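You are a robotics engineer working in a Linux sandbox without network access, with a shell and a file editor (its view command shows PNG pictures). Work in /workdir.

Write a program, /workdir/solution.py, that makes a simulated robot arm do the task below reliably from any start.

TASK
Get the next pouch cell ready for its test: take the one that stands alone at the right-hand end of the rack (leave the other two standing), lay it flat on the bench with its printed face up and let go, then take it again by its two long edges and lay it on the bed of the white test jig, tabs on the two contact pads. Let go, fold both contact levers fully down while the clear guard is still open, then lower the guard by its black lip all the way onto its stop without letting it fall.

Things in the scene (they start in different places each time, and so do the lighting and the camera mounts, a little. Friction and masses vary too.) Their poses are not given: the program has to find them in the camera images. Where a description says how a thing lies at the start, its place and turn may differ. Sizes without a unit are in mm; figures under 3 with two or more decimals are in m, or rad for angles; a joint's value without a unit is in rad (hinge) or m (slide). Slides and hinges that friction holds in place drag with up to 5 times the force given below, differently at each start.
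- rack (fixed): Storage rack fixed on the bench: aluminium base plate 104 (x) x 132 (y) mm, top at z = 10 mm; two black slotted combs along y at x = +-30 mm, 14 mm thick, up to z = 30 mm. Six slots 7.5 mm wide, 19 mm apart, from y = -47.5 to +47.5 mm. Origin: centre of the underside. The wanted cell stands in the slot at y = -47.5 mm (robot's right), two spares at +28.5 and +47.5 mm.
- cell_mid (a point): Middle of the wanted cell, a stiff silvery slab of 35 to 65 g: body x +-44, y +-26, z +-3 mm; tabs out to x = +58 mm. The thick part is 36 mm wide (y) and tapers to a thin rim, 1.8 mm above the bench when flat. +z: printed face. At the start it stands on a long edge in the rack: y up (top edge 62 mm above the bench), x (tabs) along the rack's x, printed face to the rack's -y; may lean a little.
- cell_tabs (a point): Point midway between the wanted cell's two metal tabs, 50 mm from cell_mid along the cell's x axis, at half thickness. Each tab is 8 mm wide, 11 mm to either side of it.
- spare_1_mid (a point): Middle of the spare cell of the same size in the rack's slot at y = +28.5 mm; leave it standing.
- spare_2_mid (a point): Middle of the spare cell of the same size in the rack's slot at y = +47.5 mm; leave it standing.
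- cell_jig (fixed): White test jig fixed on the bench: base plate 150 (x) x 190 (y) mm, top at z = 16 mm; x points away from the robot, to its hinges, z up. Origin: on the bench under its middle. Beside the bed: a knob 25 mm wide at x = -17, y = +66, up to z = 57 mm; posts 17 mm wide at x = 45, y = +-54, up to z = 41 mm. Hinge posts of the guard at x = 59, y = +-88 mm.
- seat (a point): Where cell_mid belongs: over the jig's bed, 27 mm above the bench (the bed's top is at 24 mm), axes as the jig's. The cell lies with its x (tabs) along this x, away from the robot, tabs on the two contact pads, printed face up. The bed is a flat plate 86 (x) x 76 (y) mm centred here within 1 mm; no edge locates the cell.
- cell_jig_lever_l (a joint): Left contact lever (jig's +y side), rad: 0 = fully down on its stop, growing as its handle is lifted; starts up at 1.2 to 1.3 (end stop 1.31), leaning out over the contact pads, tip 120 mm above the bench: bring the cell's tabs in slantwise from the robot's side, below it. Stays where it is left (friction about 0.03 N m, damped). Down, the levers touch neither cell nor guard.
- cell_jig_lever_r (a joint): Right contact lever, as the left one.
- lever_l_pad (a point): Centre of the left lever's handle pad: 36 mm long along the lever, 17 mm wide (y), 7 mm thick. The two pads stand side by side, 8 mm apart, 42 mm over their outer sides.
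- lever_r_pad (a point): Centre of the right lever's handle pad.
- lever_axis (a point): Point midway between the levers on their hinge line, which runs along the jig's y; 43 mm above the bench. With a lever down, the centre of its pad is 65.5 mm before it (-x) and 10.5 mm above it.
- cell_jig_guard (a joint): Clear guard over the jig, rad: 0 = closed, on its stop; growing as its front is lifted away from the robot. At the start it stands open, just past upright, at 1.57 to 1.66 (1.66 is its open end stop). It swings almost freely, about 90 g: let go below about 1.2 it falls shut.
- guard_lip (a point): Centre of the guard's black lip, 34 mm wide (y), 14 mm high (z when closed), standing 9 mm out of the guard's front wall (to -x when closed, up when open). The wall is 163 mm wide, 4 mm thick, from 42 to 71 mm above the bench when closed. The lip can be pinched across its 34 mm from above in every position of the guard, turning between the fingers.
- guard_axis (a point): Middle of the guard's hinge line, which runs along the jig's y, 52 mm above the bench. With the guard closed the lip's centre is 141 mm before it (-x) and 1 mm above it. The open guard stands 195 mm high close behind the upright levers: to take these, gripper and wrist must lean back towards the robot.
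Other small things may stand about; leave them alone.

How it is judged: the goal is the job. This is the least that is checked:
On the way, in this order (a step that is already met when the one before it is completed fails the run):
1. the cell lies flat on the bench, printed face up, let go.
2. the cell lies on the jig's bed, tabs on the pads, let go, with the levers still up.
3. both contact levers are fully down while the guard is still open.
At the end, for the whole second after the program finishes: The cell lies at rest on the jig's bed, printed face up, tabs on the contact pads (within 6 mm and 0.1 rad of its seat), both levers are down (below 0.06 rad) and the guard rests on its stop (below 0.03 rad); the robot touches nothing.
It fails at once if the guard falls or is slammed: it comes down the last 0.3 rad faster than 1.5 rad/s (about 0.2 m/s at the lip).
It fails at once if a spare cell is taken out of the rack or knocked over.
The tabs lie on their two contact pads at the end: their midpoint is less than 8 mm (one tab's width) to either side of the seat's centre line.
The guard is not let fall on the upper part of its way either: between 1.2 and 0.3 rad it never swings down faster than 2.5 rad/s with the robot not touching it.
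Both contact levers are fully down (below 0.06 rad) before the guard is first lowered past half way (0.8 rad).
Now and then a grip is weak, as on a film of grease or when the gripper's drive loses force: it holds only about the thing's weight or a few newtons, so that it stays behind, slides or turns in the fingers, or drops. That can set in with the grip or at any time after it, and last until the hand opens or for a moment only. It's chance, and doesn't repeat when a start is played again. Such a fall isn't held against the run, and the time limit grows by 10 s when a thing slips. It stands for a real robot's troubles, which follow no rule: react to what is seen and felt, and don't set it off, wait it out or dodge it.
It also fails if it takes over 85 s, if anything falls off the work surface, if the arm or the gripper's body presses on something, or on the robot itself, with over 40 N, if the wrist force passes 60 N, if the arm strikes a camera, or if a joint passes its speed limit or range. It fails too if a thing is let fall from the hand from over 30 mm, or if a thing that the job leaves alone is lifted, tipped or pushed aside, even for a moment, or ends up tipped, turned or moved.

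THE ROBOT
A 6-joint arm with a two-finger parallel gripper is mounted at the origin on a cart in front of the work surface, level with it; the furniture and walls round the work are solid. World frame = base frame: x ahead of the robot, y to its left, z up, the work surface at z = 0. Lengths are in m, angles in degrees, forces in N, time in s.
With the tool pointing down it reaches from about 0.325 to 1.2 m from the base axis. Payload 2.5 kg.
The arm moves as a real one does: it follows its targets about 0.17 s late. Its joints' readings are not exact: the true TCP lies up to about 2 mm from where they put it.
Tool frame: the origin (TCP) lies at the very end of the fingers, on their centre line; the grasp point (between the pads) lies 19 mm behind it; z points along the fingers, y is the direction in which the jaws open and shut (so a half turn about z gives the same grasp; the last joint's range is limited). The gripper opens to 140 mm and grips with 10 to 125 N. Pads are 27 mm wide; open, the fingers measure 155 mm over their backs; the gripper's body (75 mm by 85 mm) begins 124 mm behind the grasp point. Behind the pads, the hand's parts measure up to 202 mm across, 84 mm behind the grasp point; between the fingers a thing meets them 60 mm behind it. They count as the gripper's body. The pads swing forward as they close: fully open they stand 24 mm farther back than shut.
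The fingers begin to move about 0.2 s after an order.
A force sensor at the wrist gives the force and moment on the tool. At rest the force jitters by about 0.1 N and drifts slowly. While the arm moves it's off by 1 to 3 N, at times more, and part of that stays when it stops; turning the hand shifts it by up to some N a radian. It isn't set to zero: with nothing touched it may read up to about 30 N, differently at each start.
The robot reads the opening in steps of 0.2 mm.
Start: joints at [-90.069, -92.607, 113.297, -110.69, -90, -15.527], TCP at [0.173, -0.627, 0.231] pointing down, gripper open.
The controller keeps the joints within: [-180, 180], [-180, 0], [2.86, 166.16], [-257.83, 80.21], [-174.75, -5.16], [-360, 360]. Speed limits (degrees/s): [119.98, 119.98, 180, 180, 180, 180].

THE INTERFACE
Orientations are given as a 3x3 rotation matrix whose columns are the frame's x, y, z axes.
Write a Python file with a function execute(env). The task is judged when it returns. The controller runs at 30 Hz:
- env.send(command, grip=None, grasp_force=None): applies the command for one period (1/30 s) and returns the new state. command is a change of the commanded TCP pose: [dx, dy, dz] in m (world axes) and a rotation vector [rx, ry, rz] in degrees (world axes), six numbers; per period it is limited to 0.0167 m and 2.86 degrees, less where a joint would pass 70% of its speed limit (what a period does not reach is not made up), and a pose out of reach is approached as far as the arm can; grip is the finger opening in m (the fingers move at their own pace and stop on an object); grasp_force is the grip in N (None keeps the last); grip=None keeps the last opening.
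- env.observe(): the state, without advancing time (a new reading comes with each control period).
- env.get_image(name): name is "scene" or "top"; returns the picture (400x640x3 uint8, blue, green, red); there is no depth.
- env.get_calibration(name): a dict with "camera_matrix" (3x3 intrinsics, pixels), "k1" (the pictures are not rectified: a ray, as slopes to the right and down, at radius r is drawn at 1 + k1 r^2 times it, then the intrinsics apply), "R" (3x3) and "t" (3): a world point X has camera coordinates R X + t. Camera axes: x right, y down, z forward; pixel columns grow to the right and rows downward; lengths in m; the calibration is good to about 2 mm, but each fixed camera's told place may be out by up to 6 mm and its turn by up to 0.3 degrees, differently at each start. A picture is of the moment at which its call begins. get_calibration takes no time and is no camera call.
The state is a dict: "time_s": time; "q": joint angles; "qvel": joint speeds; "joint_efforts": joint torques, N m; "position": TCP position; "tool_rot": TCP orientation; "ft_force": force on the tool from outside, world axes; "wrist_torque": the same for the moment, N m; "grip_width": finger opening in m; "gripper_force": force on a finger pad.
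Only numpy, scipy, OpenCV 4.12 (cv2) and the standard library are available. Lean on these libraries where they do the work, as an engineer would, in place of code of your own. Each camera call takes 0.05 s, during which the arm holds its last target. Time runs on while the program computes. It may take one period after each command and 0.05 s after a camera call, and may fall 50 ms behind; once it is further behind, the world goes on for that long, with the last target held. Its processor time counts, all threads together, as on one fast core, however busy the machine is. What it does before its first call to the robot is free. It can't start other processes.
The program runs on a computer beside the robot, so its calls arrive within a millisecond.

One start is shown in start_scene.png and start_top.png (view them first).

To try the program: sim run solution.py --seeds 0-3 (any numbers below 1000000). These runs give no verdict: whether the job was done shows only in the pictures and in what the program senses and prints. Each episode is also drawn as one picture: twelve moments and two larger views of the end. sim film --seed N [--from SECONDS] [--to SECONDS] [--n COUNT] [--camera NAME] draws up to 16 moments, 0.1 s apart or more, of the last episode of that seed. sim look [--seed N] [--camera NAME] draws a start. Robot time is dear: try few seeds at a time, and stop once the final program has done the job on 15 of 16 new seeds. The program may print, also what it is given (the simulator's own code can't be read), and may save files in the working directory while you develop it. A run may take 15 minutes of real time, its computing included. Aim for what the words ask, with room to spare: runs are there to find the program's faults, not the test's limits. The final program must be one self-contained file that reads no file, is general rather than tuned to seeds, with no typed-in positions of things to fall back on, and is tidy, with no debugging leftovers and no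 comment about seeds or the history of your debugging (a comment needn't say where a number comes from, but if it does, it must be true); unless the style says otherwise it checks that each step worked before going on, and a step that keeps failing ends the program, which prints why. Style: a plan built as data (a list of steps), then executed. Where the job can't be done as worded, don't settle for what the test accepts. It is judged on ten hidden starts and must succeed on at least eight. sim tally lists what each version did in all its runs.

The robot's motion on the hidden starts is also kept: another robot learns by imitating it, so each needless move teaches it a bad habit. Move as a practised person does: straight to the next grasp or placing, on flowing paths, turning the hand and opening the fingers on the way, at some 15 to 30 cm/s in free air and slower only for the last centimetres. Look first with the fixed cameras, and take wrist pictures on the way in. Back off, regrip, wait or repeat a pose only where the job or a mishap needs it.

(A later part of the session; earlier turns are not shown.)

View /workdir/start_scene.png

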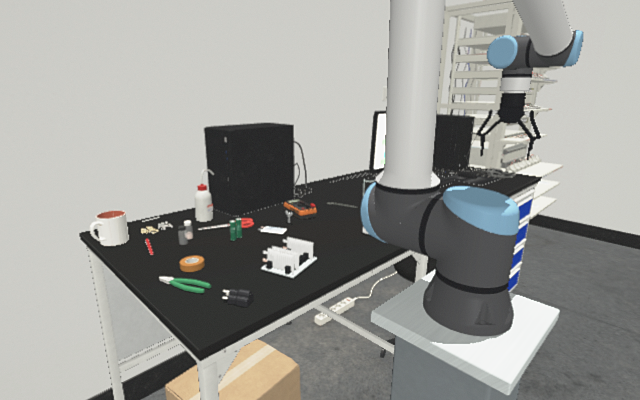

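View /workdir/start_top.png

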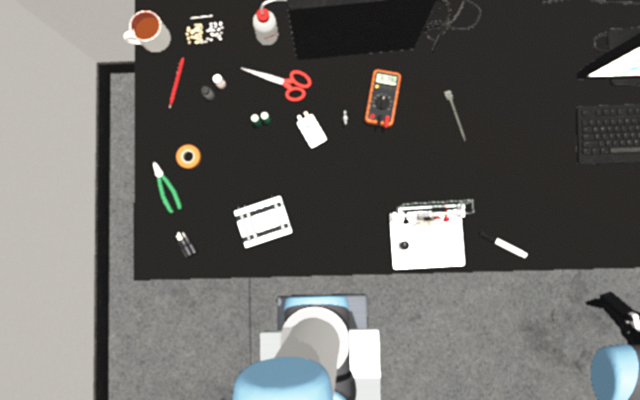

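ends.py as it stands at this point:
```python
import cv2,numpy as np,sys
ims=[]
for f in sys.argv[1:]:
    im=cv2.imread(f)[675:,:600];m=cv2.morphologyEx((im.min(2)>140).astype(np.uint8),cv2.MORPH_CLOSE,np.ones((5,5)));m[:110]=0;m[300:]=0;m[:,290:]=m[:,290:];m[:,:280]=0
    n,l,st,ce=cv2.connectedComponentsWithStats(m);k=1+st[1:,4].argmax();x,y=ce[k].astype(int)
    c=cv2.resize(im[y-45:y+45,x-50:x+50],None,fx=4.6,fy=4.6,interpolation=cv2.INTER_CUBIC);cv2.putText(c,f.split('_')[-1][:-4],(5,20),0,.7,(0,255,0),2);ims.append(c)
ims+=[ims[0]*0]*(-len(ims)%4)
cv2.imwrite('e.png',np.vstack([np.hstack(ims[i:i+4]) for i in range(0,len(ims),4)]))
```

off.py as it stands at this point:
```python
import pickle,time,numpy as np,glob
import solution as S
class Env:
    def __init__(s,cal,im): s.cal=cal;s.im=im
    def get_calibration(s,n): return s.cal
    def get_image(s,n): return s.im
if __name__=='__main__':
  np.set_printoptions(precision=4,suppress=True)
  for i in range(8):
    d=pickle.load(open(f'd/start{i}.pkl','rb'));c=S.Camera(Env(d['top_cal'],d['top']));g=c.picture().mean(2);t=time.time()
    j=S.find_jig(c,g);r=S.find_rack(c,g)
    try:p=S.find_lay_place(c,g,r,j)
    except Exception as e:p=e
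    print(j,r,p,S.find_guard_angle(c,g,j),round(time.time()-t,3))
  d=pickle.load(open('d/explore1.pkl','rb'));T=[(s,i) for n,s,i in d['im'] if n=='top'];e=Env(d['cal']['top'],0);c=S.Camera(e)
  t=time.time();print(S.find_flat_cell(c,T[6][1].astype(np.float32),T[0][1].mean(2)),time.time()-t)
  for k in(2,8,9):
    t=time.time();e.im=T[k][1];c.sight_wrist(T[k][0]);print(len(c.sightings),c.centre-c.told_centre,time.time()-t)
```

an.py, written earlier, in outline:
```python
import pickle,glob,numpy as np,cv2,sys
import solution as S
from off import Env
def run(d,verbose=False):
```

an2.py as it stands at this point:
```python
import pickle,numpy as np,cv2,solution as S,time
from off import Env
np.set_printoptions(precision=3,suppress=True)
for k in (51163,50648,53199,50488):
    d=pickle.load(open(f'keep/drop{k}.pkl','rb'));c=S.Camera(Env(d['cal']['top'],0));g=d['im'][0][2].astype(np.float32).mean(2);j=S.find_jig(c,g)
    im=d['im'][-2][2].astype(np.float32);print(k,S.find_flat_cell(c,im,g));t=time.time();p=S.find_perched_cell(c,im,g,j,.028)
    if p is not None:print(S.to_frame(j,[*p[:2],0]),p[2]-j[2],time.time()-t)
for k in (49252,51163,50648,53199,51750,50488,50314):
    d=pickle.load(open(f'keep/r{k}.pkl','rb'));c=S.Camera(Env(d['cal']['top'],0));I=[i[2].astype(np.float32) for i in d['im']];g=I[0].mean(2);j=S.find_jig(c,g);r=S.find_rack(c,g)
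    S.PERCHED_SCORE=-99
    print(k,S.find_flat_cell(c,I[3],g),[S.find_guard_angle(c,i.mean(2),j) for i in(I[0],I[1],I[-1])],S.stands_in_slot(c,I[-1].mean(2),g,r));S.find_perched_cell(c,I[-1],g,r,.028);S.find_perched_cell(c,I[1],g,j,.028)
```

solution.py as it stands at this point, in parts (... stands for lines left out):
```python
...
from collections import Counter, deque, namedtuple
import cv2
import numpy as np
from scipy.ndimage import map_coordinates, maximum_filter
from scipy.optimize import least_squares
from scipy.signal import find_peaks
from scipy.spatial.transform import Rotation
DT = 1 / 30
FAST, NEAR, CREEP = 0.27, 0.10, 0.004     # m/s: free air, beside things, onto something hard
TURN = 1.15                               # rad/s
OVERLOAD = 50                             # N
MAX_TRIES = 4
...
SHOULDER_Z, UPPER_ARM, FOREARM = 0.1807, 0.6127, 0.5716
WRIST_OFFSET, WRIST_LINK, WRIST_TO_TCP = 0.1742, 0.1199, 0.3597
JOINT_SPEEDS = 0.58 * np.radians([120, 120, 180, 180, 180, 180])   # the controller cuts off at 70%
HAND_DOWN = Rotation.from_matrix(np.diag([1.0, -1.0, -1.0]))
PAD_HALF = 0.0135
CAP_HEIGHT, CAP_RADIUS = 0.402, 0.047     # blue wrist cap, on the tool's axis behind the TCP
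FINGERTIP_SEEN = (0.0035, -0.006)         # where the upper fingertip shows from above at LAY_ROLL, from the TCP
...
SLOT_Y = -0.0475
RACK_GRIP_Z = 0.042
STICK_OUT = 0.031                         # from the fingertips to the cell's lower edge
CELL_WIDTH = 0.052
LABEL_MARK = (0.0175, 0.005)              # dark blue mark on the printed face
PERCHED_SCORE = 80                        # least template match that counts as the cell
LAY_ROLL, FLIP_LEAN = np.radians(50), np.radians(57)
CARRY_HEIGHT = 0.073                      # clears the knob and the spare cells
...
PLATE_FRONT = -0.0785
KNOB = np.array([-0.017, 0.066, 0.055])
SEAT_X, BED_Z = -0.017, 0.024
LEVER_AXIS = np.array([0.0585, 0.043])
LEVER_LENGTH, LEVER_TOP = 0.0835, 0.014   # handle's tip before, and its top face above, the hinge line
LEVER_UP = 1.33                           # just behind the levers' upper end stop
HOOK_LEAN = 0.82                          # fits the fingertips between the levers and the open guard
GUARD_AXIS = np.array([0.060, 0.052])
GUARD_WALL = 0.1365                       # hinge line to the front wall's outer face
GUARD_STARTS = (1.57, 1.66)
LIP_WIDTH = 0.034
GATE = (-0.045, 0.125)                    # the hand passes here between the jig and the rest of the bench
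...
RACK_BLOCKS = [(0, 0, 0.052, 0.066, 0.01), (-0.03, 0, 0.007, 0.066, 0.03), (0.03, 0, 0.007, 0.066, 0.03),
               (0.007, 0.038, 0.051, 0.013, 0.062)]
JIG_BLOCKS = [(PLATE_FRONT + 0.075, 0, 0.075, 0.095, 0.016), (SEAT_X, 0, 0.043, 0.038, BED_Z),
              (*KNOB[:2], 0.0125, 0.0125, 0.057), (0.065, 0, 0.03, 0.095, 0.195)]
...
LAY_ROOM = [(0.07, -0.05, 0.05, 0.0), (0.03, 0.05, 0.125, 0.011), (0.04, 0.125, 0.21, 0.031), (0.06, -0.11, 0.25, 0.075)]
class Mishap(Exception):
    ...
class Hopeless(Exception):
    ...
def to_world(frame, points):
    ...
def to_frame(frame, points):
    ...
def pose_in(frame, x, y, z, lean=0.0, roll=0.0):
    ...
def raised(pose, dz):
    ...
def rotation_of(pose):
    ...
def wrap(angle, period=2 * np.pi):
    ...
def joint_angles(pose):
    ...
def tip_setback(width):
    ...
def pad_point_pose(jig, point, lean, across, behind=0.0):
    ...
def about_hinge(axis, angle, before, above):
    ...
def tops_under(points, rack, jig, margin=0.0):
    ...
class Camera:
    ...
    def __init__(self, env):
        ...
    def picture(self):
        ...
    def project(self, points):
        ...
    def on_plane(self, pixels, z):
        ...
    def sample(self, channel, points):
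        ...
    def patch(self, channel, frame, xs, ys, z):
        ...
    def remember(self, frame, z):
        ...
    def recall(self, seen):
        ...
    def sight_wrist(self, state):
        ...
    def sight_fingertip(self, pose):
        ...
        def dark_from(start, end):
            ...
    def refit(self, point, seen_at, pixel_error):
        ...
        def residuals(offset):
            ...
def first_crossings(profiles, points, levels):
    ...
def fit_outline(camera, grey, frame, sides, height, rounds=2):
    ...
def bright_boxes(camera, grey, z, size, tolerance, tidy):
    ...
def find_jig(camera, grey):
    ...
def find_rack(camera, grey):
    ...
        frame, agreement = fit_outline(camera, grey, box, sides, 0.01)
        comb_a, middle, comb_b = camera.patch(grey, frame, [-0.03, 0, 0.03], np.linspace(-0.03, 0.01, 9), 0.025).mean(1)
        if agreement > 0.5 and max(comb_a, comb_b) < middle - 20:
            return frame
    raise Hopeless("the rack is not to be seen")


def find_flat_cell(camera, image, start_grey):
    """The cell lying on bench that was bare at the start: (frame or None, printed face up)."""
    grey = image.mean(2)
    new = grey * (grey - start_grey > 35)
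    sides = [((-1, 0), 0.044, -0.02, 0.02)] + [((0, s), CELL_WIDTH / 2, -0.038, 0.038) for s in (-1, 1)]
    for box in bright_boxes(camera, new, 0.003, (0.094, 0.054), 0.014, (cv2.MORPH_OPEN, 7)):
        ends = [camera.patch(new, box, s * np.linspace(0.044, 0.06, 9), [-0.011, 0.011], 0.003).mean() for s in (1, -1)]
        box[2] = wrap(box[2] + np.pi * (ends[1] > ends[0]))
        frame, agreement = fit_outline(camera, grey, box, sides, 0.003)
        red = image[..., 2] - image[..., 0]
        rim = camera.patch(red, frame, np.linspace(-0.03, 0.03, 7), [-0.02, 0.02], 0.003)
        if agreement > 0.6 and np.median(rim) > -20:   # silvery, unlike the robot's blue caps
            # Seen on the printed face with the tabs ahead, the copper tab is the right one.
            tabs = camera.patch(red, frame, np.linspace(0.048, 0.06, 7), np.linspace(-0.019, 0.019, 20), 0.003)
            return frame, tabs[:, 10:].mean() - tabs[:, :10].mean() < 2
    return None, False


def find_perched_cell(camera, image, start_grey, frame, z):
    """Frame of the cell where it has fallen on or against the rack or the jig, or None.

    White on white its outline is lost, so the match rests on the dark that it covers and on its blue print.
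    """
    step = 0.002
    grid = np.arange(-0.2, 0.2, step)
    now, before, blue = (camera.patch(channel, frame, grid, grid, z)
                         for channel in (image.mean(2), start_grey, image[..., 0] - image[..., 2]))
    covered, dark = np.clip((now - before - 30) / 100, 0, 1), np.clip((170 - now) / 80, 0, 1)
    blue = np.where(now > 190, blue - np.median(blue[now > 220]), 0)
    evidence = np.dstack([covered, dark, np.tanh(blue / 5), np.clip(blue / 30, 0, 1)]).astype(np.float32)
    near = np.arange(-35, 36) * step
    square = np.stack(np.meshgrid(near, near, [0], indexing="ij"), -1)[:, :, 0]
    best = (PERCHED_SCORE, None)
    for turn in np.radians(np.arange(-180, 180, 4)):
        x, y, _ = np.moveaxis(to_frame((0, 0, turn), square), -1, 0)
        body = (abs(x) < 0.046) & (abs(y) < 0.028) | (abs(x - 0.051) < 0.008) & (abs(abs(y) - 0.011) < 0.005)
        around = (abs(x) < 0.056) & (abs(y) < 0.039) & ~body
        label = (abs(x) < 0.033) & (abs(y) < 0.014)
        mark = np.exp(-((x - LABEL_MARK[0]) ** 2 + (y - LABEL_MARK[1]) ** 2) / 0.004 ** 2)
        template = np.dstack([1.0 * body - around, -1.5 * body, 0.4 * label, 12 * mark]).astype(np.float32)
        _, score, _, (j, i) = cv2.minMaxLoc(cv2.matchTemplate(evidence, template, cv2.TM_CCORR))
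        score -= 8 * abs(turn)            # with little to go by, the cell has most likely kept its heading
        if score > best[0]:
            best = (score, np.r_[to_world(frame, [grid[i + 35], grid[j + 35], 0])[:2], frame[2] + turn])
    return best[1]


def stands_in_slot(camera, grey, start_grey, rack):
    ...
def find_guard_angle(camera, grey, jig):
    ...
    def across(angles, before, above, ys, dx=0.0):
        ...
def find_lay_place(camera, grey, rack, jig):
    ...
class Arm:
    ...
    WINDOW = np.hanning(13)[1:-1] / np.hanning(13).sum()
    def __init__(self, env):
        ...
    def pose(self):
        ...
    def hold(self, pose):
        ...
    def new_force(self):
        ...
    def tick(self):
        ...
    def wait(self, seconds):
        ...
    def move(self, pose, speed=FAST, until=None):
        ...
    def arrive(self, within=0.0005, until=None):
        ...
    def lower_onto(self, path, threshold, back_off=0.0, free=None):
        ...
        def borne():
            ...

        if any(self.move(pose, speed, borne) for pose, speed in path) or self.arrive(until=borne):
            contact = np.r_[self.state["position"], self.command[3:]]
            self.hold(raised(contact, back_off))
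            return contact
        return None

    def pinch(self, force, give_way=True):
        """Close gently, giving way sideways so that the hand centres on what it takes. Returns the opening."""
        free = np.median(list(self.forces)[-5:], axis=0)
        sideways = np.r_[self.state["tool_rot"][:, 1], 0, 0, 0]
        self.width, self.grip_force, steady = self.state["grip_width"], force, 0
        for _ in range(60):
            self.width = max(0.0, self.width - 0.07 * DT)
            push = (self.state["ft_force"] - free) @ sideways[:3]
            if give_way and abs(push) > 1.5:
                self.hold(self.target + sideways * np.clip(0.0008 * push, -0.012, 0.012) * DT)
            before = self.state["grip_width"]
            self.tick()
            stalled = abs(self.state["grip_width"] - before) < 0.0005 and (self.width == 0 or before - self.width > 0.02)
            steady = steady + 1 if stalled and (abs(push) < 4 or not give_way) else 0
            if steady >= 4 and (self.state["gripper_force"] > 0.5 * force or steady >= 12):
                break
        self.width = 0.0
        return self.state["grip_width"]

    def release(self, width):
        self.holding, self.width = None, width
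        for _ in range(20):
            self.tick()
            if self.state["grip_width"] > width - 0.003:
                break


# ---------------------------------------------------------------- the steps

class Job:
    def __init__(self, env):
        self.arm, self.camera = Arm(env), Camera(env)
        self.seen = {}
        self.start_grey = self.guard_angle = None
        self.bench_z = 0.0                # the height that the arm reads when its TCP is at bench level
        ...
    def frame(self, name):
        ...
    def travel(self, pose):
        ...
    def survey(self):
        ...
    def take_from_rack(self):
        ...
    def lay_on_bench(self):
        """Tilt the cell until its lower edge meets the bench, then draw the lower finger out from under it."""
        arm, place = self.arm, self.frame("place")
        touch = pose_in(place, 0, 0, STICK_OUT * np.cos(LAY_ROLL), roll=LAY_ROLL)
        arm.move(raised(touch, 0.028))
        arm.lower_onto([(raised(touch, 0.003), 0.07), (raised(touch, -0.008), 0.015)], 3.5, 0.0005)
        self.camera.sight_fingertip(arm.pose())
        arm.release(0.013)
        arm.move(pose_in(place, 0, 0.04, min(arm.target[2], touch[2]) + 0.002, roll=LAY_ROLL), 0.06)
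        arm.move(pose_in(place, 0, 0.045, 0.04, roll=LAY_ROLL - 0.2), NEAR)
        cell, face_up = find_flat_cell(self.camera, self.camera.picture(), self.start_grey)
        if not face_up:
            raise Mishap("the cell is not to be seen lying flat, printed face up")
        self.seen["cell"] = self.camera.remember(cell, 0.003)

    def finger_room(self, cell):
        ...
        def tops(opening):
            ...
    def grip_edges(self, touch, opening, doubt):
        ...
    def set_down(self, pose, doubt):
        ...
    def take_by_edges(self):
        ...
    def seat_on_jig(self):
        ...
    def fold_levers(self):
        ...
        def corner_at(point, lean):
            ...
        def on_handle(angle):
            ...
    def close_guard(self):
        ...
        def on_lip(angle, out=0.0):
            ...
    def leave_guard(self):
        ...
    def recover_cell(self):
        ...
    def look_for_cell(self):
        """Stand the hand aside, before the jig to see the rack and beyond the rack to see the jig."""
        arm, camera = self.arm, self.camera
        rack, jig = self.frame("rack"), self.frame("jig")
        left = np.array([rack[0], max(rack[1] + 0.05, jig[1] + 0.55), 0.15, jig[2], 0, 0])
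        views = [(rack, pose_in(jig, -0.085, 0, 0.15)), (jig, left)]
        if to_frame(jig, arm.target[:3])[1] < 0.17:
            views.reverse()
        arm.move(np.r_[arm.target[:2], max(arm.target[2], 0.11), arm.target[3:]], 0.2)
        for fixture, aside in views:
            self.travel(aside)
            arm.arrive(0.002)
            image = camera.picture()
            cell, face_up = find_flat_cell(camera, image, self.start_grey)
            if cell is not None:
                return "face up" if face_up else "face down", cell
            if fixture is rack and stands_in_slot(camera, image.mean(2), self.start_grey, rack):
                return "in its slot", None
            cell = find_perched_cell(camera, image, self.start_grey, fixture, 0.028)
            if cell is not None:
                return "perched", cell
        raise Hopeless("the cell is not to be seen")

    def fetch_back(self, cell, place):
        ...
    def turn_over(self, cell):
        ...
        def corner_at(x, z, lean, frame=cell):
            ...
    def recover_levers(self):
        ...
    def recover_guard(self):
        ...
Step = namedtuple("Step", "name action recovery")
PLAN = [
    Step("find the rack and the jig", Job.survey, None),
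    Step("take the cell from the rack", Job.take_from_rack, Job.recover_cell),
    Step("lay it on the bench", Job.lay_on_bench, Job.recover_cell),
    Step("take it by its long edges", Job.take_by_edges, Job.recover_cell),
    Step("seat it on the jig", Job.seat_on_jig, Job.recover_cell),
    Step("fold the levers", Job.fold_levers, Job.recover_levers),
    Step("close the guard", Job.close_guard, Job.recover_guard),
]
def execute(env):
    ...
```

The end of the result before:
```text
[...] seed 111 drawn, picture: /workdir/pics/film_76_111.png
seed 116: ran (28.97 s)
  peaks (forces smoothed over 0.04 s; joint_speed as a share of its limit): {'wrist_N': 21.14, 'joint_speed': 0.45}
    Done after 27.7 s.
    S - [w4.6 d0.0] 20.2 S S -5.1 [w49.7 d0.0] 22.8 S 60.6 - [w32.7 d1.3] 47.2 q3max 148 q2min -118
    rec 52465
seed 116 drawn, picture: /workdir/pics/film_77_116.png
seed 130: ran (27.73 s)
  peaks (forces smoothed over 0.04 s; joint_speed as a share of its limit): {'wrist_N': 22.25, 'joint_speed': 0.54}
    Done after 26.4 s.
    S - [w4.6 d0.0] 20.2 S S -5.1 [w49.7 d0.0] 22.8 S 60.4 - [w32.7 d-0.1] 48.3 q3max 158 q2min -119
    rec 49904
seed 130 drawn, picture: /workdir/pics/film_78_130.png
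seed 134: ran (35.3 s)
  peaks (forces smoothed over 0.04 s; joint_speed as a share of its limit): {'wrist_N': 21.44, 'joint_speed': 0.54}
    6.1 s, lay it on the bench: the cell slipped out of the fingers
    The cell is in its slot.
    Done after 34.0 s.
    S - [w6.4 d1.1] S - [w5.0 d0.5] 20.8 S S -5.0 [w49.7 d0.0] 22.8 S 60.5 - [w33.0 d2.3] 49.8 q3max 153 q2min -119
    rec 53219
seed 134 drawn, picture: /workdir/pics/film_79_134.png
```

```bash
cd /workdir; python3 - <<'E'
import pickle,numpy as np,cv2
np.set_printoptions(precision=1,suppress=True,linewidth=200)
for k,t0,t1 in((52055,11.6,15.1),(52781,4.9,5.6),(53219,5.0,6.2)):
    d=pickle.load(open(f'd/r{k}.pkl','rb'));print(k)
    for s in d['log'][::2]:
        if t0<s['time_s']<t1:print(round(s['time_s'],2),s['position']*1e3,s['ft_force'],round(s['grip_width']*1e3,1),round(s['gripper_force'],1),round(s['grip']*1e3))
d=pickle.load(open(f'd/r52055.pkl','rb'))
cv2.imwrite('a.png',np.hstack([cv2.resize(d['im'][i][2][130:280,240:440],None,fx=3,fy=3,interpolation=cv2.INTER_CUBIC) for i in(3,4,5)]))
E
python3 ends.py pics/film_7[4-9]_*.png; sim tally | tail -2
```

View /workdir/e.png

View /workdir/a.png

```text
52055
11.63 [460.2 312.6  39.8] [-7.4 -4.  -3.2] 70.1 0.0 70
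11.7 [460.2 318.   39.8] [-8.5 -1.9 -1.7] 70.1 0.0 70
11.77 [460.4 323.1  39.6] [-6.4 -1.4 -1.8] 70.1 0.0 70
11.83 [460.5 327.4  38.9] [-7.9 -1.5 -0.8] 70.1 0.0 70
11.9 [460.6 330.5  37.2] [-7.7 -0.8 -1.2] 70.1 0.0 70
12.02 [460.6 333.2  32.3] [-8.2 -1.5 -1.6] 70.1 0.0 70
12.08 [460.6 333.7  29.7] [-7.9 -1.5 -0.6] 70.1 0.0 70
12.15 [460.6 334.   26.7] [-8.3 -1.6 -0.8] 70.1 0.0 70
12.22 [460.7 334.1  23.4] [-8.  -1.2 -0.9] 70.1 0.0 70
12.28 [460.6 334.1  19.7] [-7.1 -2.1 -1.2] 70.1 0.0 70
12.35 [460.6 334.1  16. ] [-8.  -1.5 -2. ] 70.1 0.0 70
12.42 [460.7 334.1  12.3] [-7.5 -2.3 -1.8] 70.1 0.0 70
12.48 [460.7 334.1   8.8] [-7.5 -2.  -1.8] 70.1 0.0 70
12.55 [460.6 334.1   5.5] [-7.4 -1.5 -1.4] 70.1 0.0 70
12.62 [460.6 334.1   2.8] [-7.2 -1.6 -1.1] 70.1 0.0 70
12.68 [460.6 334.1   0.8] [-7.5 -1.6 -1.5] 70.1 0.0 70
12.75 [460.6 334.1  -0.7] [-7.3 -1.5 -1.5] 70.1 0.0 70
12.82 [460.6 334.1  -1.8] [-7.3 -1.9 -1.5] 70.1 0.0 70
12.88 [460.6 334.1  -2.5] [-7.6 -1.7 -1.5] 70.1 0.0 70
12.95 [460.6 334.1  -3. ] [-7.4 -1.9 -1.3] 70.1 0.0 70
13.02 [460.6 334.1  -3.3] [-7.6 -1.7 -1.5] 70.1 0.0 70
13.08 [460.7 334.1  -3.6] [-7.5 -1.8 -1.2] 70.1 0.0 70
13.15 [460.6 334.1  -4. ] [-7.5 -1.8 -1.3] 70.1 0.0 70
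13.22 [460.7 334.1  -4.2] [-7.6 -1.7 -1.3] 70.1 0.0 70
13.28 [460.7 334.1  -4.5] [-7.7 -1.6 -1.4] 70.1 0.0 70
13.35 [460.6 334.1  -4.7] [-7.6 -1.7 -1.5] 70.1 0.0 70
13.42 [460.7 334.1  -5. ] [-7.8 -1.9 -0.1] 70.1 0.9 70
13.48 [460.7 334.2  -5.1] [-13.8  -4.1  12.5] 70.1 6.9 68
13.55 [460.6 334.1  -4.7] [-7.6 -1.7 -1.9] 70.1 0.0 63
13.62 [460.6 334.1  -3.6] [-7.7 -1.2 -1.4] 70.1 0.0 58
13.68 [460.7 334.2  -2.7] [-7.6 -1.8 -1.3] 68.0 0.0 54
13.75 [460.7 334.2  -2.3] [-7.8 -1.8 -1.4] 63.4 0.0 49
13.82 [460.7 334.1  -2.1] [-7.6 -1.8 -1.5] 58.6 0.0 44
13.88 [460.7 334.1  -2. ] [-7.8 -1.8 -1.5] 54.0 0.0 40
13.95 [460.6 334.2  -2. ] [-7.7 -1.7 -1.5] 49.2 0.0 35
14.02 [460.7 334.1  -2. ] [-7.6 -1.8 -1.6] 44.7 0.0 30
14.08 [460.9 334.5  -1.7] [-8.8  1.4  5.3] 40.1 4.1 26
14.15 [461.1 334.8  -1.5] [-10.6   8.7   4.8] 35.5 2.7 21
14.22 [461.3 335.1  -1.3] [-10.7  10.9   6.9] 30.9 3.5 16
14.28 [461.5 335.2  -1.1] [-10.6  11.6   7.9] 26.1 3.8 12
14.35 [461.7 335.2  -1. ] [-8.6  9.2  6.3] 21.5 2.5 7
14.42 [461.9 335.2  -0.9] [-7.2  4.5  5.2] 16.9 1.7 2
14.48 [462.  335.1  -0.8] [-5.7  0.   4.8] 12.1 1.3 0
14.55 [462.  335.1  -0.8] [-4.7 -2.7  3.7] 7.6 1.1 0
14.62 [462.  334.9  -0.9] [-4.5 -2.8  2.8] 2.7 0.9 0
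14.68 [462.  334.8  -0.9] [-6.4  2.4  7.2] 0.2 3.6 0
14.75 [462.  334.8  -0.9] [-6.   2.2  9.6] 0.2 5.4 0
14.82 [461.9 334.8  -1. ] [-6.   2.3 10.2] 0.2 5.7 0
14.88 [462.  334.8  -0.9] [-6.   2.3 10.1] 0.2 5.8 0
14.95 [462.  334.8  -1. ] [-5.9  2.2 10.2] 0.2 5.8 0
15.02 [462.  334.8  -0.9] [-6.   2.4 10.1] 0.2 5.8 0
15.08 [462.  334.8  -0.9] [-5.9  2.3 10.1] 0.2 5.8 22
52781
4.93 [509.   64.5  42.1] [ 5.2 -1.7  2. ] 4.6 21.5 0
5.0 [509.1  64.6  42.1] [ 4.9 -2.   2.1] 4.6 21.5 0
5.07 [509.1  64.7  42.1] [ 5.8 -1.1  1.4] 4.6 21.2 0
5.13 [509.1  64.7  42.1] [ 5.  -3.2  0.3] 6.0 3.2 0
5.2 [509.   64.7  42.5] [ 5.  -3.8  0.3] 6.2 2.1 0
5.27 [508.9  64.7  44.1] [ 4.7 -4.  -0.1] 6.2 1.7 0
5.33 [508.8  64.7  47.3] [ 4.3 -4.6  0. ] 6.2 0.7 0
5.4 [508.8  64.7  52.3] [ 4.6 -4.6 -0. ] 5.5 1.6 0
5.47 [509.   64.6  58.7] [ 4.3 -4.5  1.2] 1.4 2.1 0
5.53 [508.9  64.4  65.5] [ 4.2 -4.7  0.4] 0.0 0.0 22
53219
5.07 [450.3 138.7  42. ] [-16.2  -9.1   4.3] 5.3 21.2 0
5.13 [450.3 139.   42. ] [-16.2  -6.3   3.4] 5.0 21.1 0
5.2 [450.1 139.2  42. ] [-14.7  -9.1   0.3] 6.2 7.1 0
5.27 [450.1 139.1  42. ] [-14.  -10.9  -0.4] 6.6 2.9 0
5.33 [450.  139.3  42. ] [-13.9 -11.5  -0.4] 6.6 2.4 0
5.4 [450.  139.4  42. ] [-13.8 -11.8  -0.3] 6.6 2.0 0
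5.47 [450.  139.4  42. ] [-14.  -11.8  -0.5] 6.6 1.8 0
5.53 [449.9 139.5  42. ] [-14.  -11.6  -0.4] 6.4 2.5 0
5.6 [449.9 139.5  42. ] [-14.  -11.6  -0.2] 6.4 2.6 0
5.67 [450.  139.5  42. ] [-14.  -11.5  -0.3] 6.4 2.6 0
5.73 [449.9 139.5  42. ] [-13.9 -11.4  -0.9] 6.4 2.6 0
5.8 [449.8 139.5  42.4] [-14.2 -12.   -1.2] 6.4 2.6 0
5.87 [449.7 139.5  44. ] [-14.  -11.9  -0.9] 6.2 2.6 0
5.93 [449.7 139.5  47.3] [-13.9 -11.8  -1.2] 6.0 2.6 0
6.0 [449.8 139.5  52.4] [-13.7 -11.8  -1.1] 5.3 2.8 0
6.07 [450.  139.4  58.7] [-13.3 -11.7   0.4] 1.4 2.8 0
6.13 [450.  139.   65.5] [-13.2 -12.1  -0.3] 0.0 0.0 22
version 14, dev.py: 6 runs, on seeds 108,110-111,116,130,134; peak wrist force 25 N, highest fall 2 mm, largest shift of a thing to be left alone 0 mm
The program as it stands hasn't run.
```

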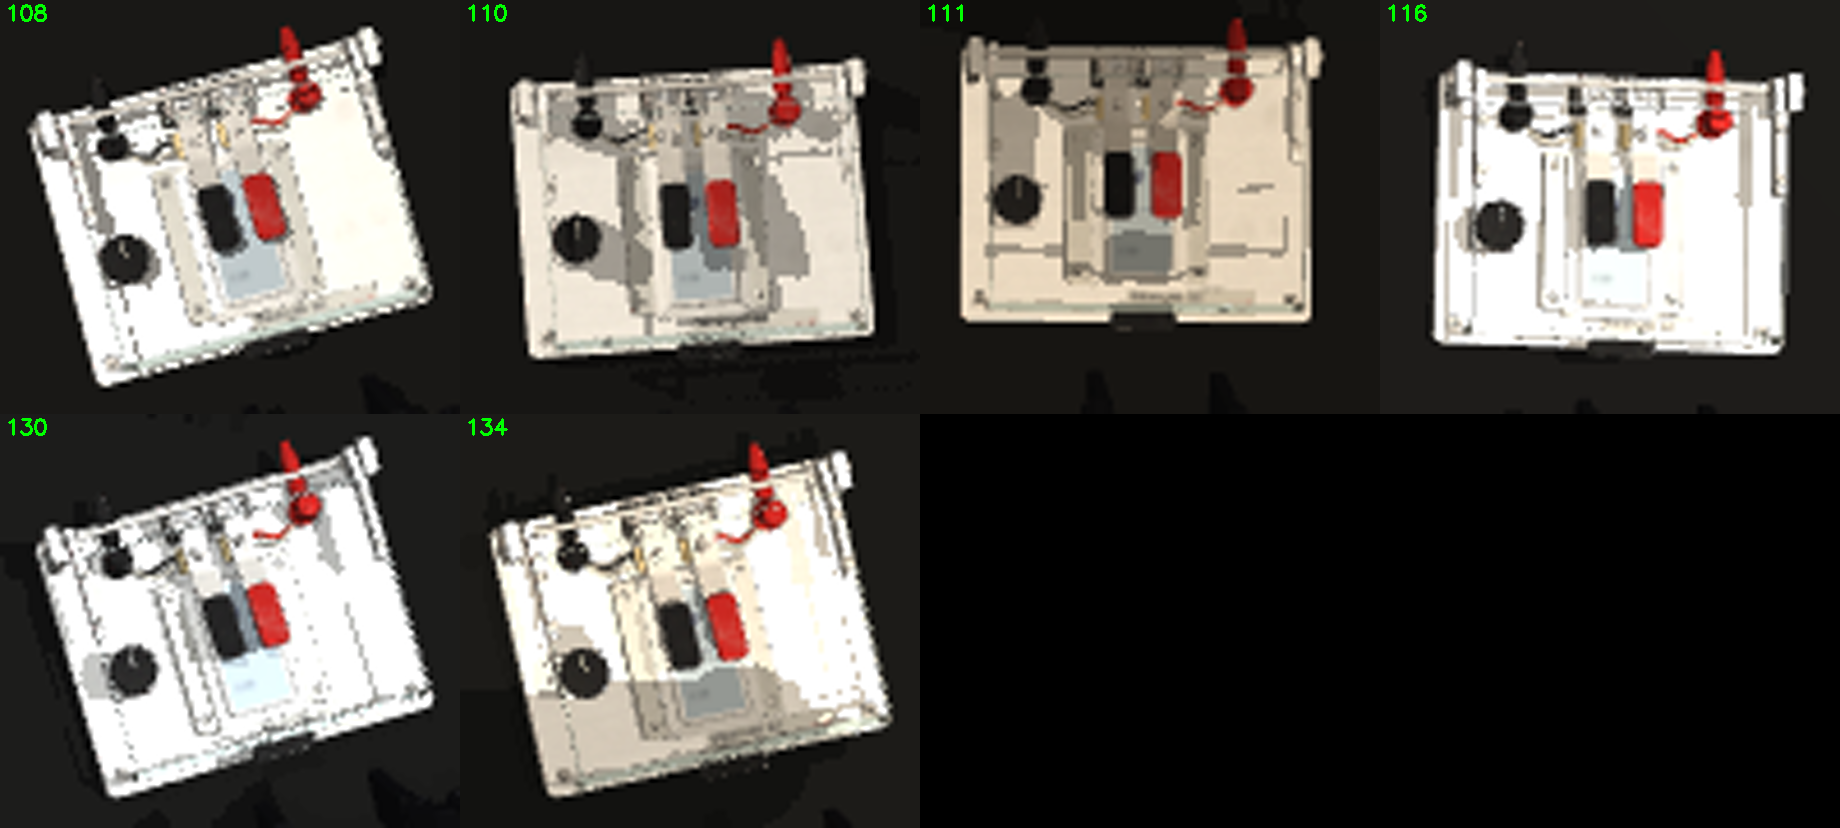

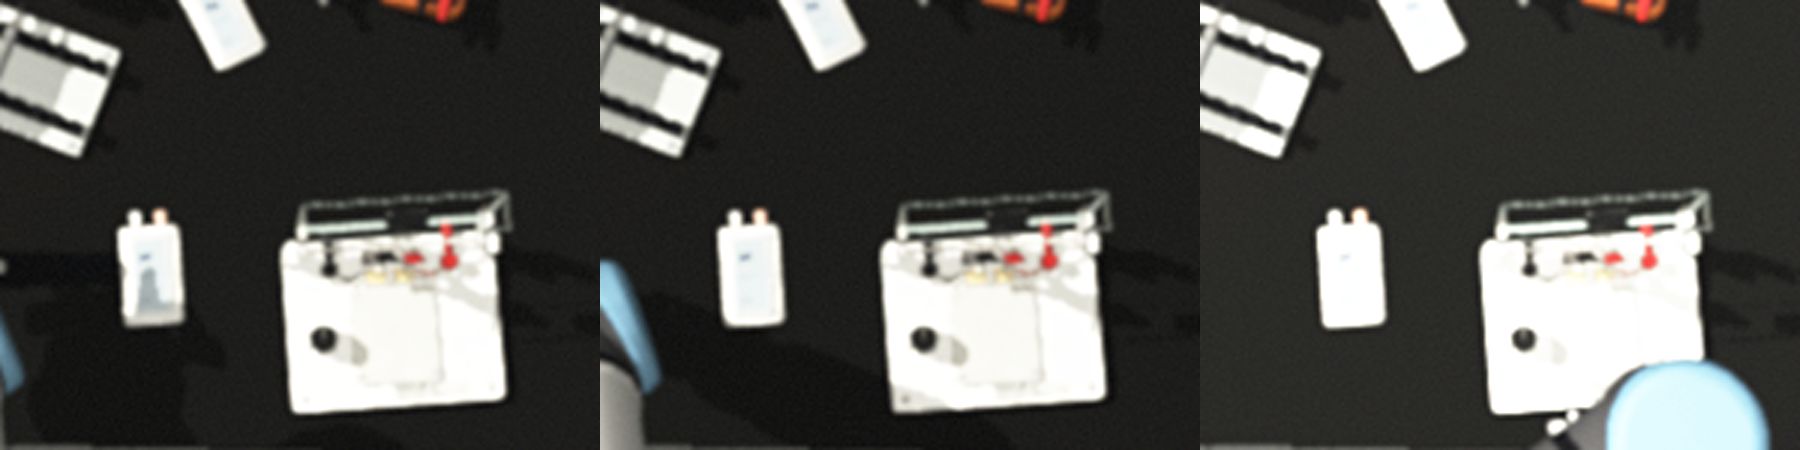

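```bash
cd /workdir; cp d/r*.pkl keep/ -n; python3 - <<'E'
s=open('solution.py').read()
def rep(a,b):
    global s
    assert s.count(a)==1,(a,s.count(a)); s=s.replace(a,b)
def between(a,b,new):
    global s
    i=s.index(a);j=s.index(b,i);s=s[:i]+new+s[j:]
between("def find_flat_cell","def find_perched",'''def find_flat_cell(camera, image, start_grey, near, within):
    """The cell lying on bench that was bare at the start: (frame or None, printed face up)."""
    grey, red = image.mean(2), image[..., 2] - image[..., 0]
    new = grey * (grey - start_grey > 35)
    sides = [((-1, 0), 0.044, -0.02, 0.02)] + [((0, s), CELL_WIDTH / 2, -0.038, 0.038) for s in (-1, 1)]
    tab_xs = np.linspace(0.05, 0.058, 5)
    for box in bright_boxes(camera, new, 0.003, (0.094, 0.054), 0.016, (cv2.MORPH_OPEN, 7)):
        if np.linalg.norm(box[:2] - near[:2]) > within:
            continue
        for heading in (box[2], wrap(box[2] + np.pi)):
            frame, agreement = fit_outline(camera, grey, np.r_[box[:2], heading], sides, 0.003)
            right, gap, left = camera.patch(grey, frame, tab_xs, [-0.011, 0, 0.011], 0.003).mean(0)
            if agreement > 0.7 and min(left, right) > gap + 25:
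                # Seen on the printed face with the tabs ahead, the copper tab is the right one.
                tabs = camera.patch(red, frame, tab_xs, np.linspace(-0.019, 0.019, 20), 0.003)
                return frame, tabs[:, 10:].mean() - tabs[:, :10].mean() < 2
    return None, False


''')
rep("self.camera.picture(), self.start_grey)\n        if not face_up","self.camera.picture(), self.start_grey, place, 0.04)\n        if not face_up")
rep("find_flat_cell(camera, image, self.start_grey)","find_flat_cell(camera, image, self.start_grey, (rack + jig) / 2, 0.4)")
between("    def pinch(","    def release",'''    def pinch(self, force, give_way=True):
        """Close on a thing; a grip that feels slack is taken afresh. Returns the opening."""
        opening = self.state["grip_width"]
        self.close(force, give_way)
        if self.state["grip_width"] > 0.002 and self.state["gripper_force"] < force / 2:
            print(f"{self.state['time_s']:.1f} s: the grip is weak, gripping again")
            self.release(min(opening, self.state["grip_width"] + 0.012))
            self.close(force, give_way)
        return self.state["grip_width"]

    def close(self, force, give_way):
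        """Close gently; giving way sideways centres the hand on a thing that cannot move."""
        free = np.median(list(self.forces)[-3:], axis=0)
        sideways = np.r_[self.state["tool_rot"][:, 1], 0, 0, 0]
        self.width, self.grip_force, steady = self.state["grip_width"], force, 0
        for _ in range(60):
            self.width = max(0.0, self.width - 0.07 * DT)
            push = (self.state["ft_force"] - free) @ sideways[:3] if give_way else 0.0
            if abs(push) > 1.5:
                self.hold(self.target + sideways * np.clip(0.0008 * push, -0.012, 0.012) * DT)
            before = self.state["grip_width"]
            self.tick()
            pressing = self.width == 0 or before - self.width > 0.02
            stalled = pressing and abs(self.state["grip_width"] - before) < 0.0005
            steady = steady + 1 if stalled and abs(push) < 4 else 0
            if steady >= (4 if self.state["gripper_force"] > force / 2 else 12):
                break
        self.width = 0.0

''')
open('solution.py','w').write(s)
E
cat > an6.py <<'E'
import pickle,glob,numpy as np,solution as S,time
from off import Env
np.set_printoptions(precision=1,suppress=True,linewidth=200)
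for f in sorted(glob.glob('keep/*.pkl')+glob.glob('d/r4925*')+glob.glob('d/r52747*')):
    d=pickle.load(open(f,'rb'));c=S.Camera(Env(d['cal']['top'],0));I=[i[2].astype(np.float32) for i in d['im'] if i[0]=='top'];g=I[0].mean(2);o=[]
    for k,im in enumerate(I):
        t=time.time();p,u=S.find_flat_cell(c,im,g,np.array([.5,0]),.5);t=time.time()-t
        if p is not None:o.append((k,(p*1e3).round(1).tolist(),bool(u),round(t,2)))
    print(f,o)
E
python3 an6.py
python3 - <<'E'
import an,pickle,numpy as np
D=[pickle.load(open(f'keep/r{k}.pkl','rb')) for k in(51059,52465,49904)]+an.D
import solution as S
def lip(d):
    from off import Env
    e=Env(d['cal']['top'],0);c=S.Camera(e);J=c.remember(S.find_jig(c,d['im'][0][2].astype(np.float32).mean(2)),.016)
    for n,s,im in d['im'][1:]:
        e.im=im
        if s['tool_rot'][2,2]<-.999 and s['position'][2]<.12:c.sight_wrist(s)
        elif s['grip_width']<.008:a=S.Arm.__new__(S.Arm);a.state=s;c.sight_fingertip(a.pose())
    L=d['log'];i=[i for i,s in enumerate(L) if .028<s['grip_width']<.037 and s['gripper_force']>10][0];f0=L[i-10]['ft_force']
    w=[s for s in L[i:i+45] if abs(s['position'][2]-L[i]['position'][2])<.001][-1];y=w['tool_rot'][:,1]
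    return S.to_frame(c.recall(J),w['position']+y*((w['ft_force']-f0)@y)/8000)[1]*1e3
D+=[pickle.load(open(f'keep/r{k}.pkl','rb')) for k in(52055,52781,53219)]
r=np.array([lip(d) for d in D]);print(r,r.mean())
E
```

```text
d/r49252.pkl [(2, [501.0, -0.5, -110.1], False, 0.04), (3, [499.5, -1.3, 1589.2], True, 0.03)]
d/r52747.pkl [(2, [510.2, 133.9, -790.9], False, 0.03), (3, [470.8, 8.6, 1722.3], False, 0.04), (4, [492.2, -0.8, 1648.8], True, 0.04)]
keep/bad0.pkl [(4, [485.4, 5.9, 95.7], True, 0.06), (5, [489.9, 10.6, 105.8], True, 0.05)]
keep/drop50488.pkl [(2, [421.5, -4.8, 115.3], True, 0.03), (3, [426.6, -0.3, 120.6], True, 0.04)]
keep/drop50648.pkl [(2, [476.6, -25.7, 51.9], True, 0.03), (3, [481.7, -21.2, 59.2], True, 0.02)]
keep/drop51163.pkl [(2, [446.2, -40.9, 8.3], True, 0.03), (3, [451.7, -37.4, 19.5], True, 0.04)]
keep/drop53199.pkl [(2, [477.0, -32.6, 169.4], True, 0.04), (3, [481.8, -27.4, 177.3], True, 0.03), (5, [491.3, -151.4, 170.1], True, 0.03)]
keep/r49252.pkl [(2, [486.5, 7.7, 36.3], True, 0.05), (3, [491.3, 12.2, 43.3], True, 0.04)]
keep/r49904.pkl [(2, [402.2, -81.8, 261.7], True, 0.08), (3, [407.8, -75.6, 256.8], True, 0.06)]
keep/r50314.pkl [(2, [482.2, -10.3, 328.5], True, 0.03), (3, [485.8, -4.1, 329.9], True, 0.02)]
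keep/r50488.pkl [(2, [421.8, -4.4, 112.3], True, 0.04), (3, [427.0, -0.1, 114.5], True, 0.03)]
keep/r50648.pkl [(2, [475.7, -28.5, 54.7], True, 0.03), (3, [480.9, -24.1, 59.6], True, 0.03)]
keep/r51059.pkl [(2, [404.3, -55.9, 272.7], True, 0.08), (3, [409.3, -50.4, 270.3], True, 0.06)]
keep/r51163.pkl [(2, [449.1, -36.5, 3.5], True, 0.03), (3, [453.9, -33.0, 12.1], True, 0.08)]
keep/r51750.pkl [(2, [464.0, 15.6, -50.8], True, 0.03), (3, [469.3, 19.1, -42.8], True, 0.02)]
keep/r52055.pkl [(2, [439.9, 59.4, 94.9], True, 0.21), (3, [444.7, 62.9, 97.6], True, 0.07), (4, [444.4, 63.2, 94.2], True, 0.02), (5, [444.3, 63.2, 94.4], True, 0.03)]
keep/r52465.pkl [(2, [486.3, -16.4, -23.0], True, 0.03), (3, [491.6, -13.0, -19.0], True, 0.05)]
keep/r52747.pkl [(2, [510.2, 133.9, -790.9], False, 0.03), (3, [470.8, 8.6, 1722.3], False, 0.04), (4, [492.2, -0.8, 1648.8], True, 0.05)]
keep/r52781.pkl [(4, [419.6, -35.4, -41.6], True, 0.06), (5, [427.0, -31.3, -42.8], True, 0.05)]
keep/r53199.pkl [(2, [477.4, -33.4, 168.4], True, 0.03), (3, [482.5, -28.5, 165.9], True, 0.02)]
keep/r53219.pkl [(4, [408.9, -66.4, 202.0], True, 0.08), (5, [414.6, -61.3, 195.4], True, 0.03)]
[ 0.3  0.6 -0.2  0.4 -0.5  1.3  0.4  0.4  1.5  0.6  1.3  1.5  1.1] 0.6695221582998468
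```

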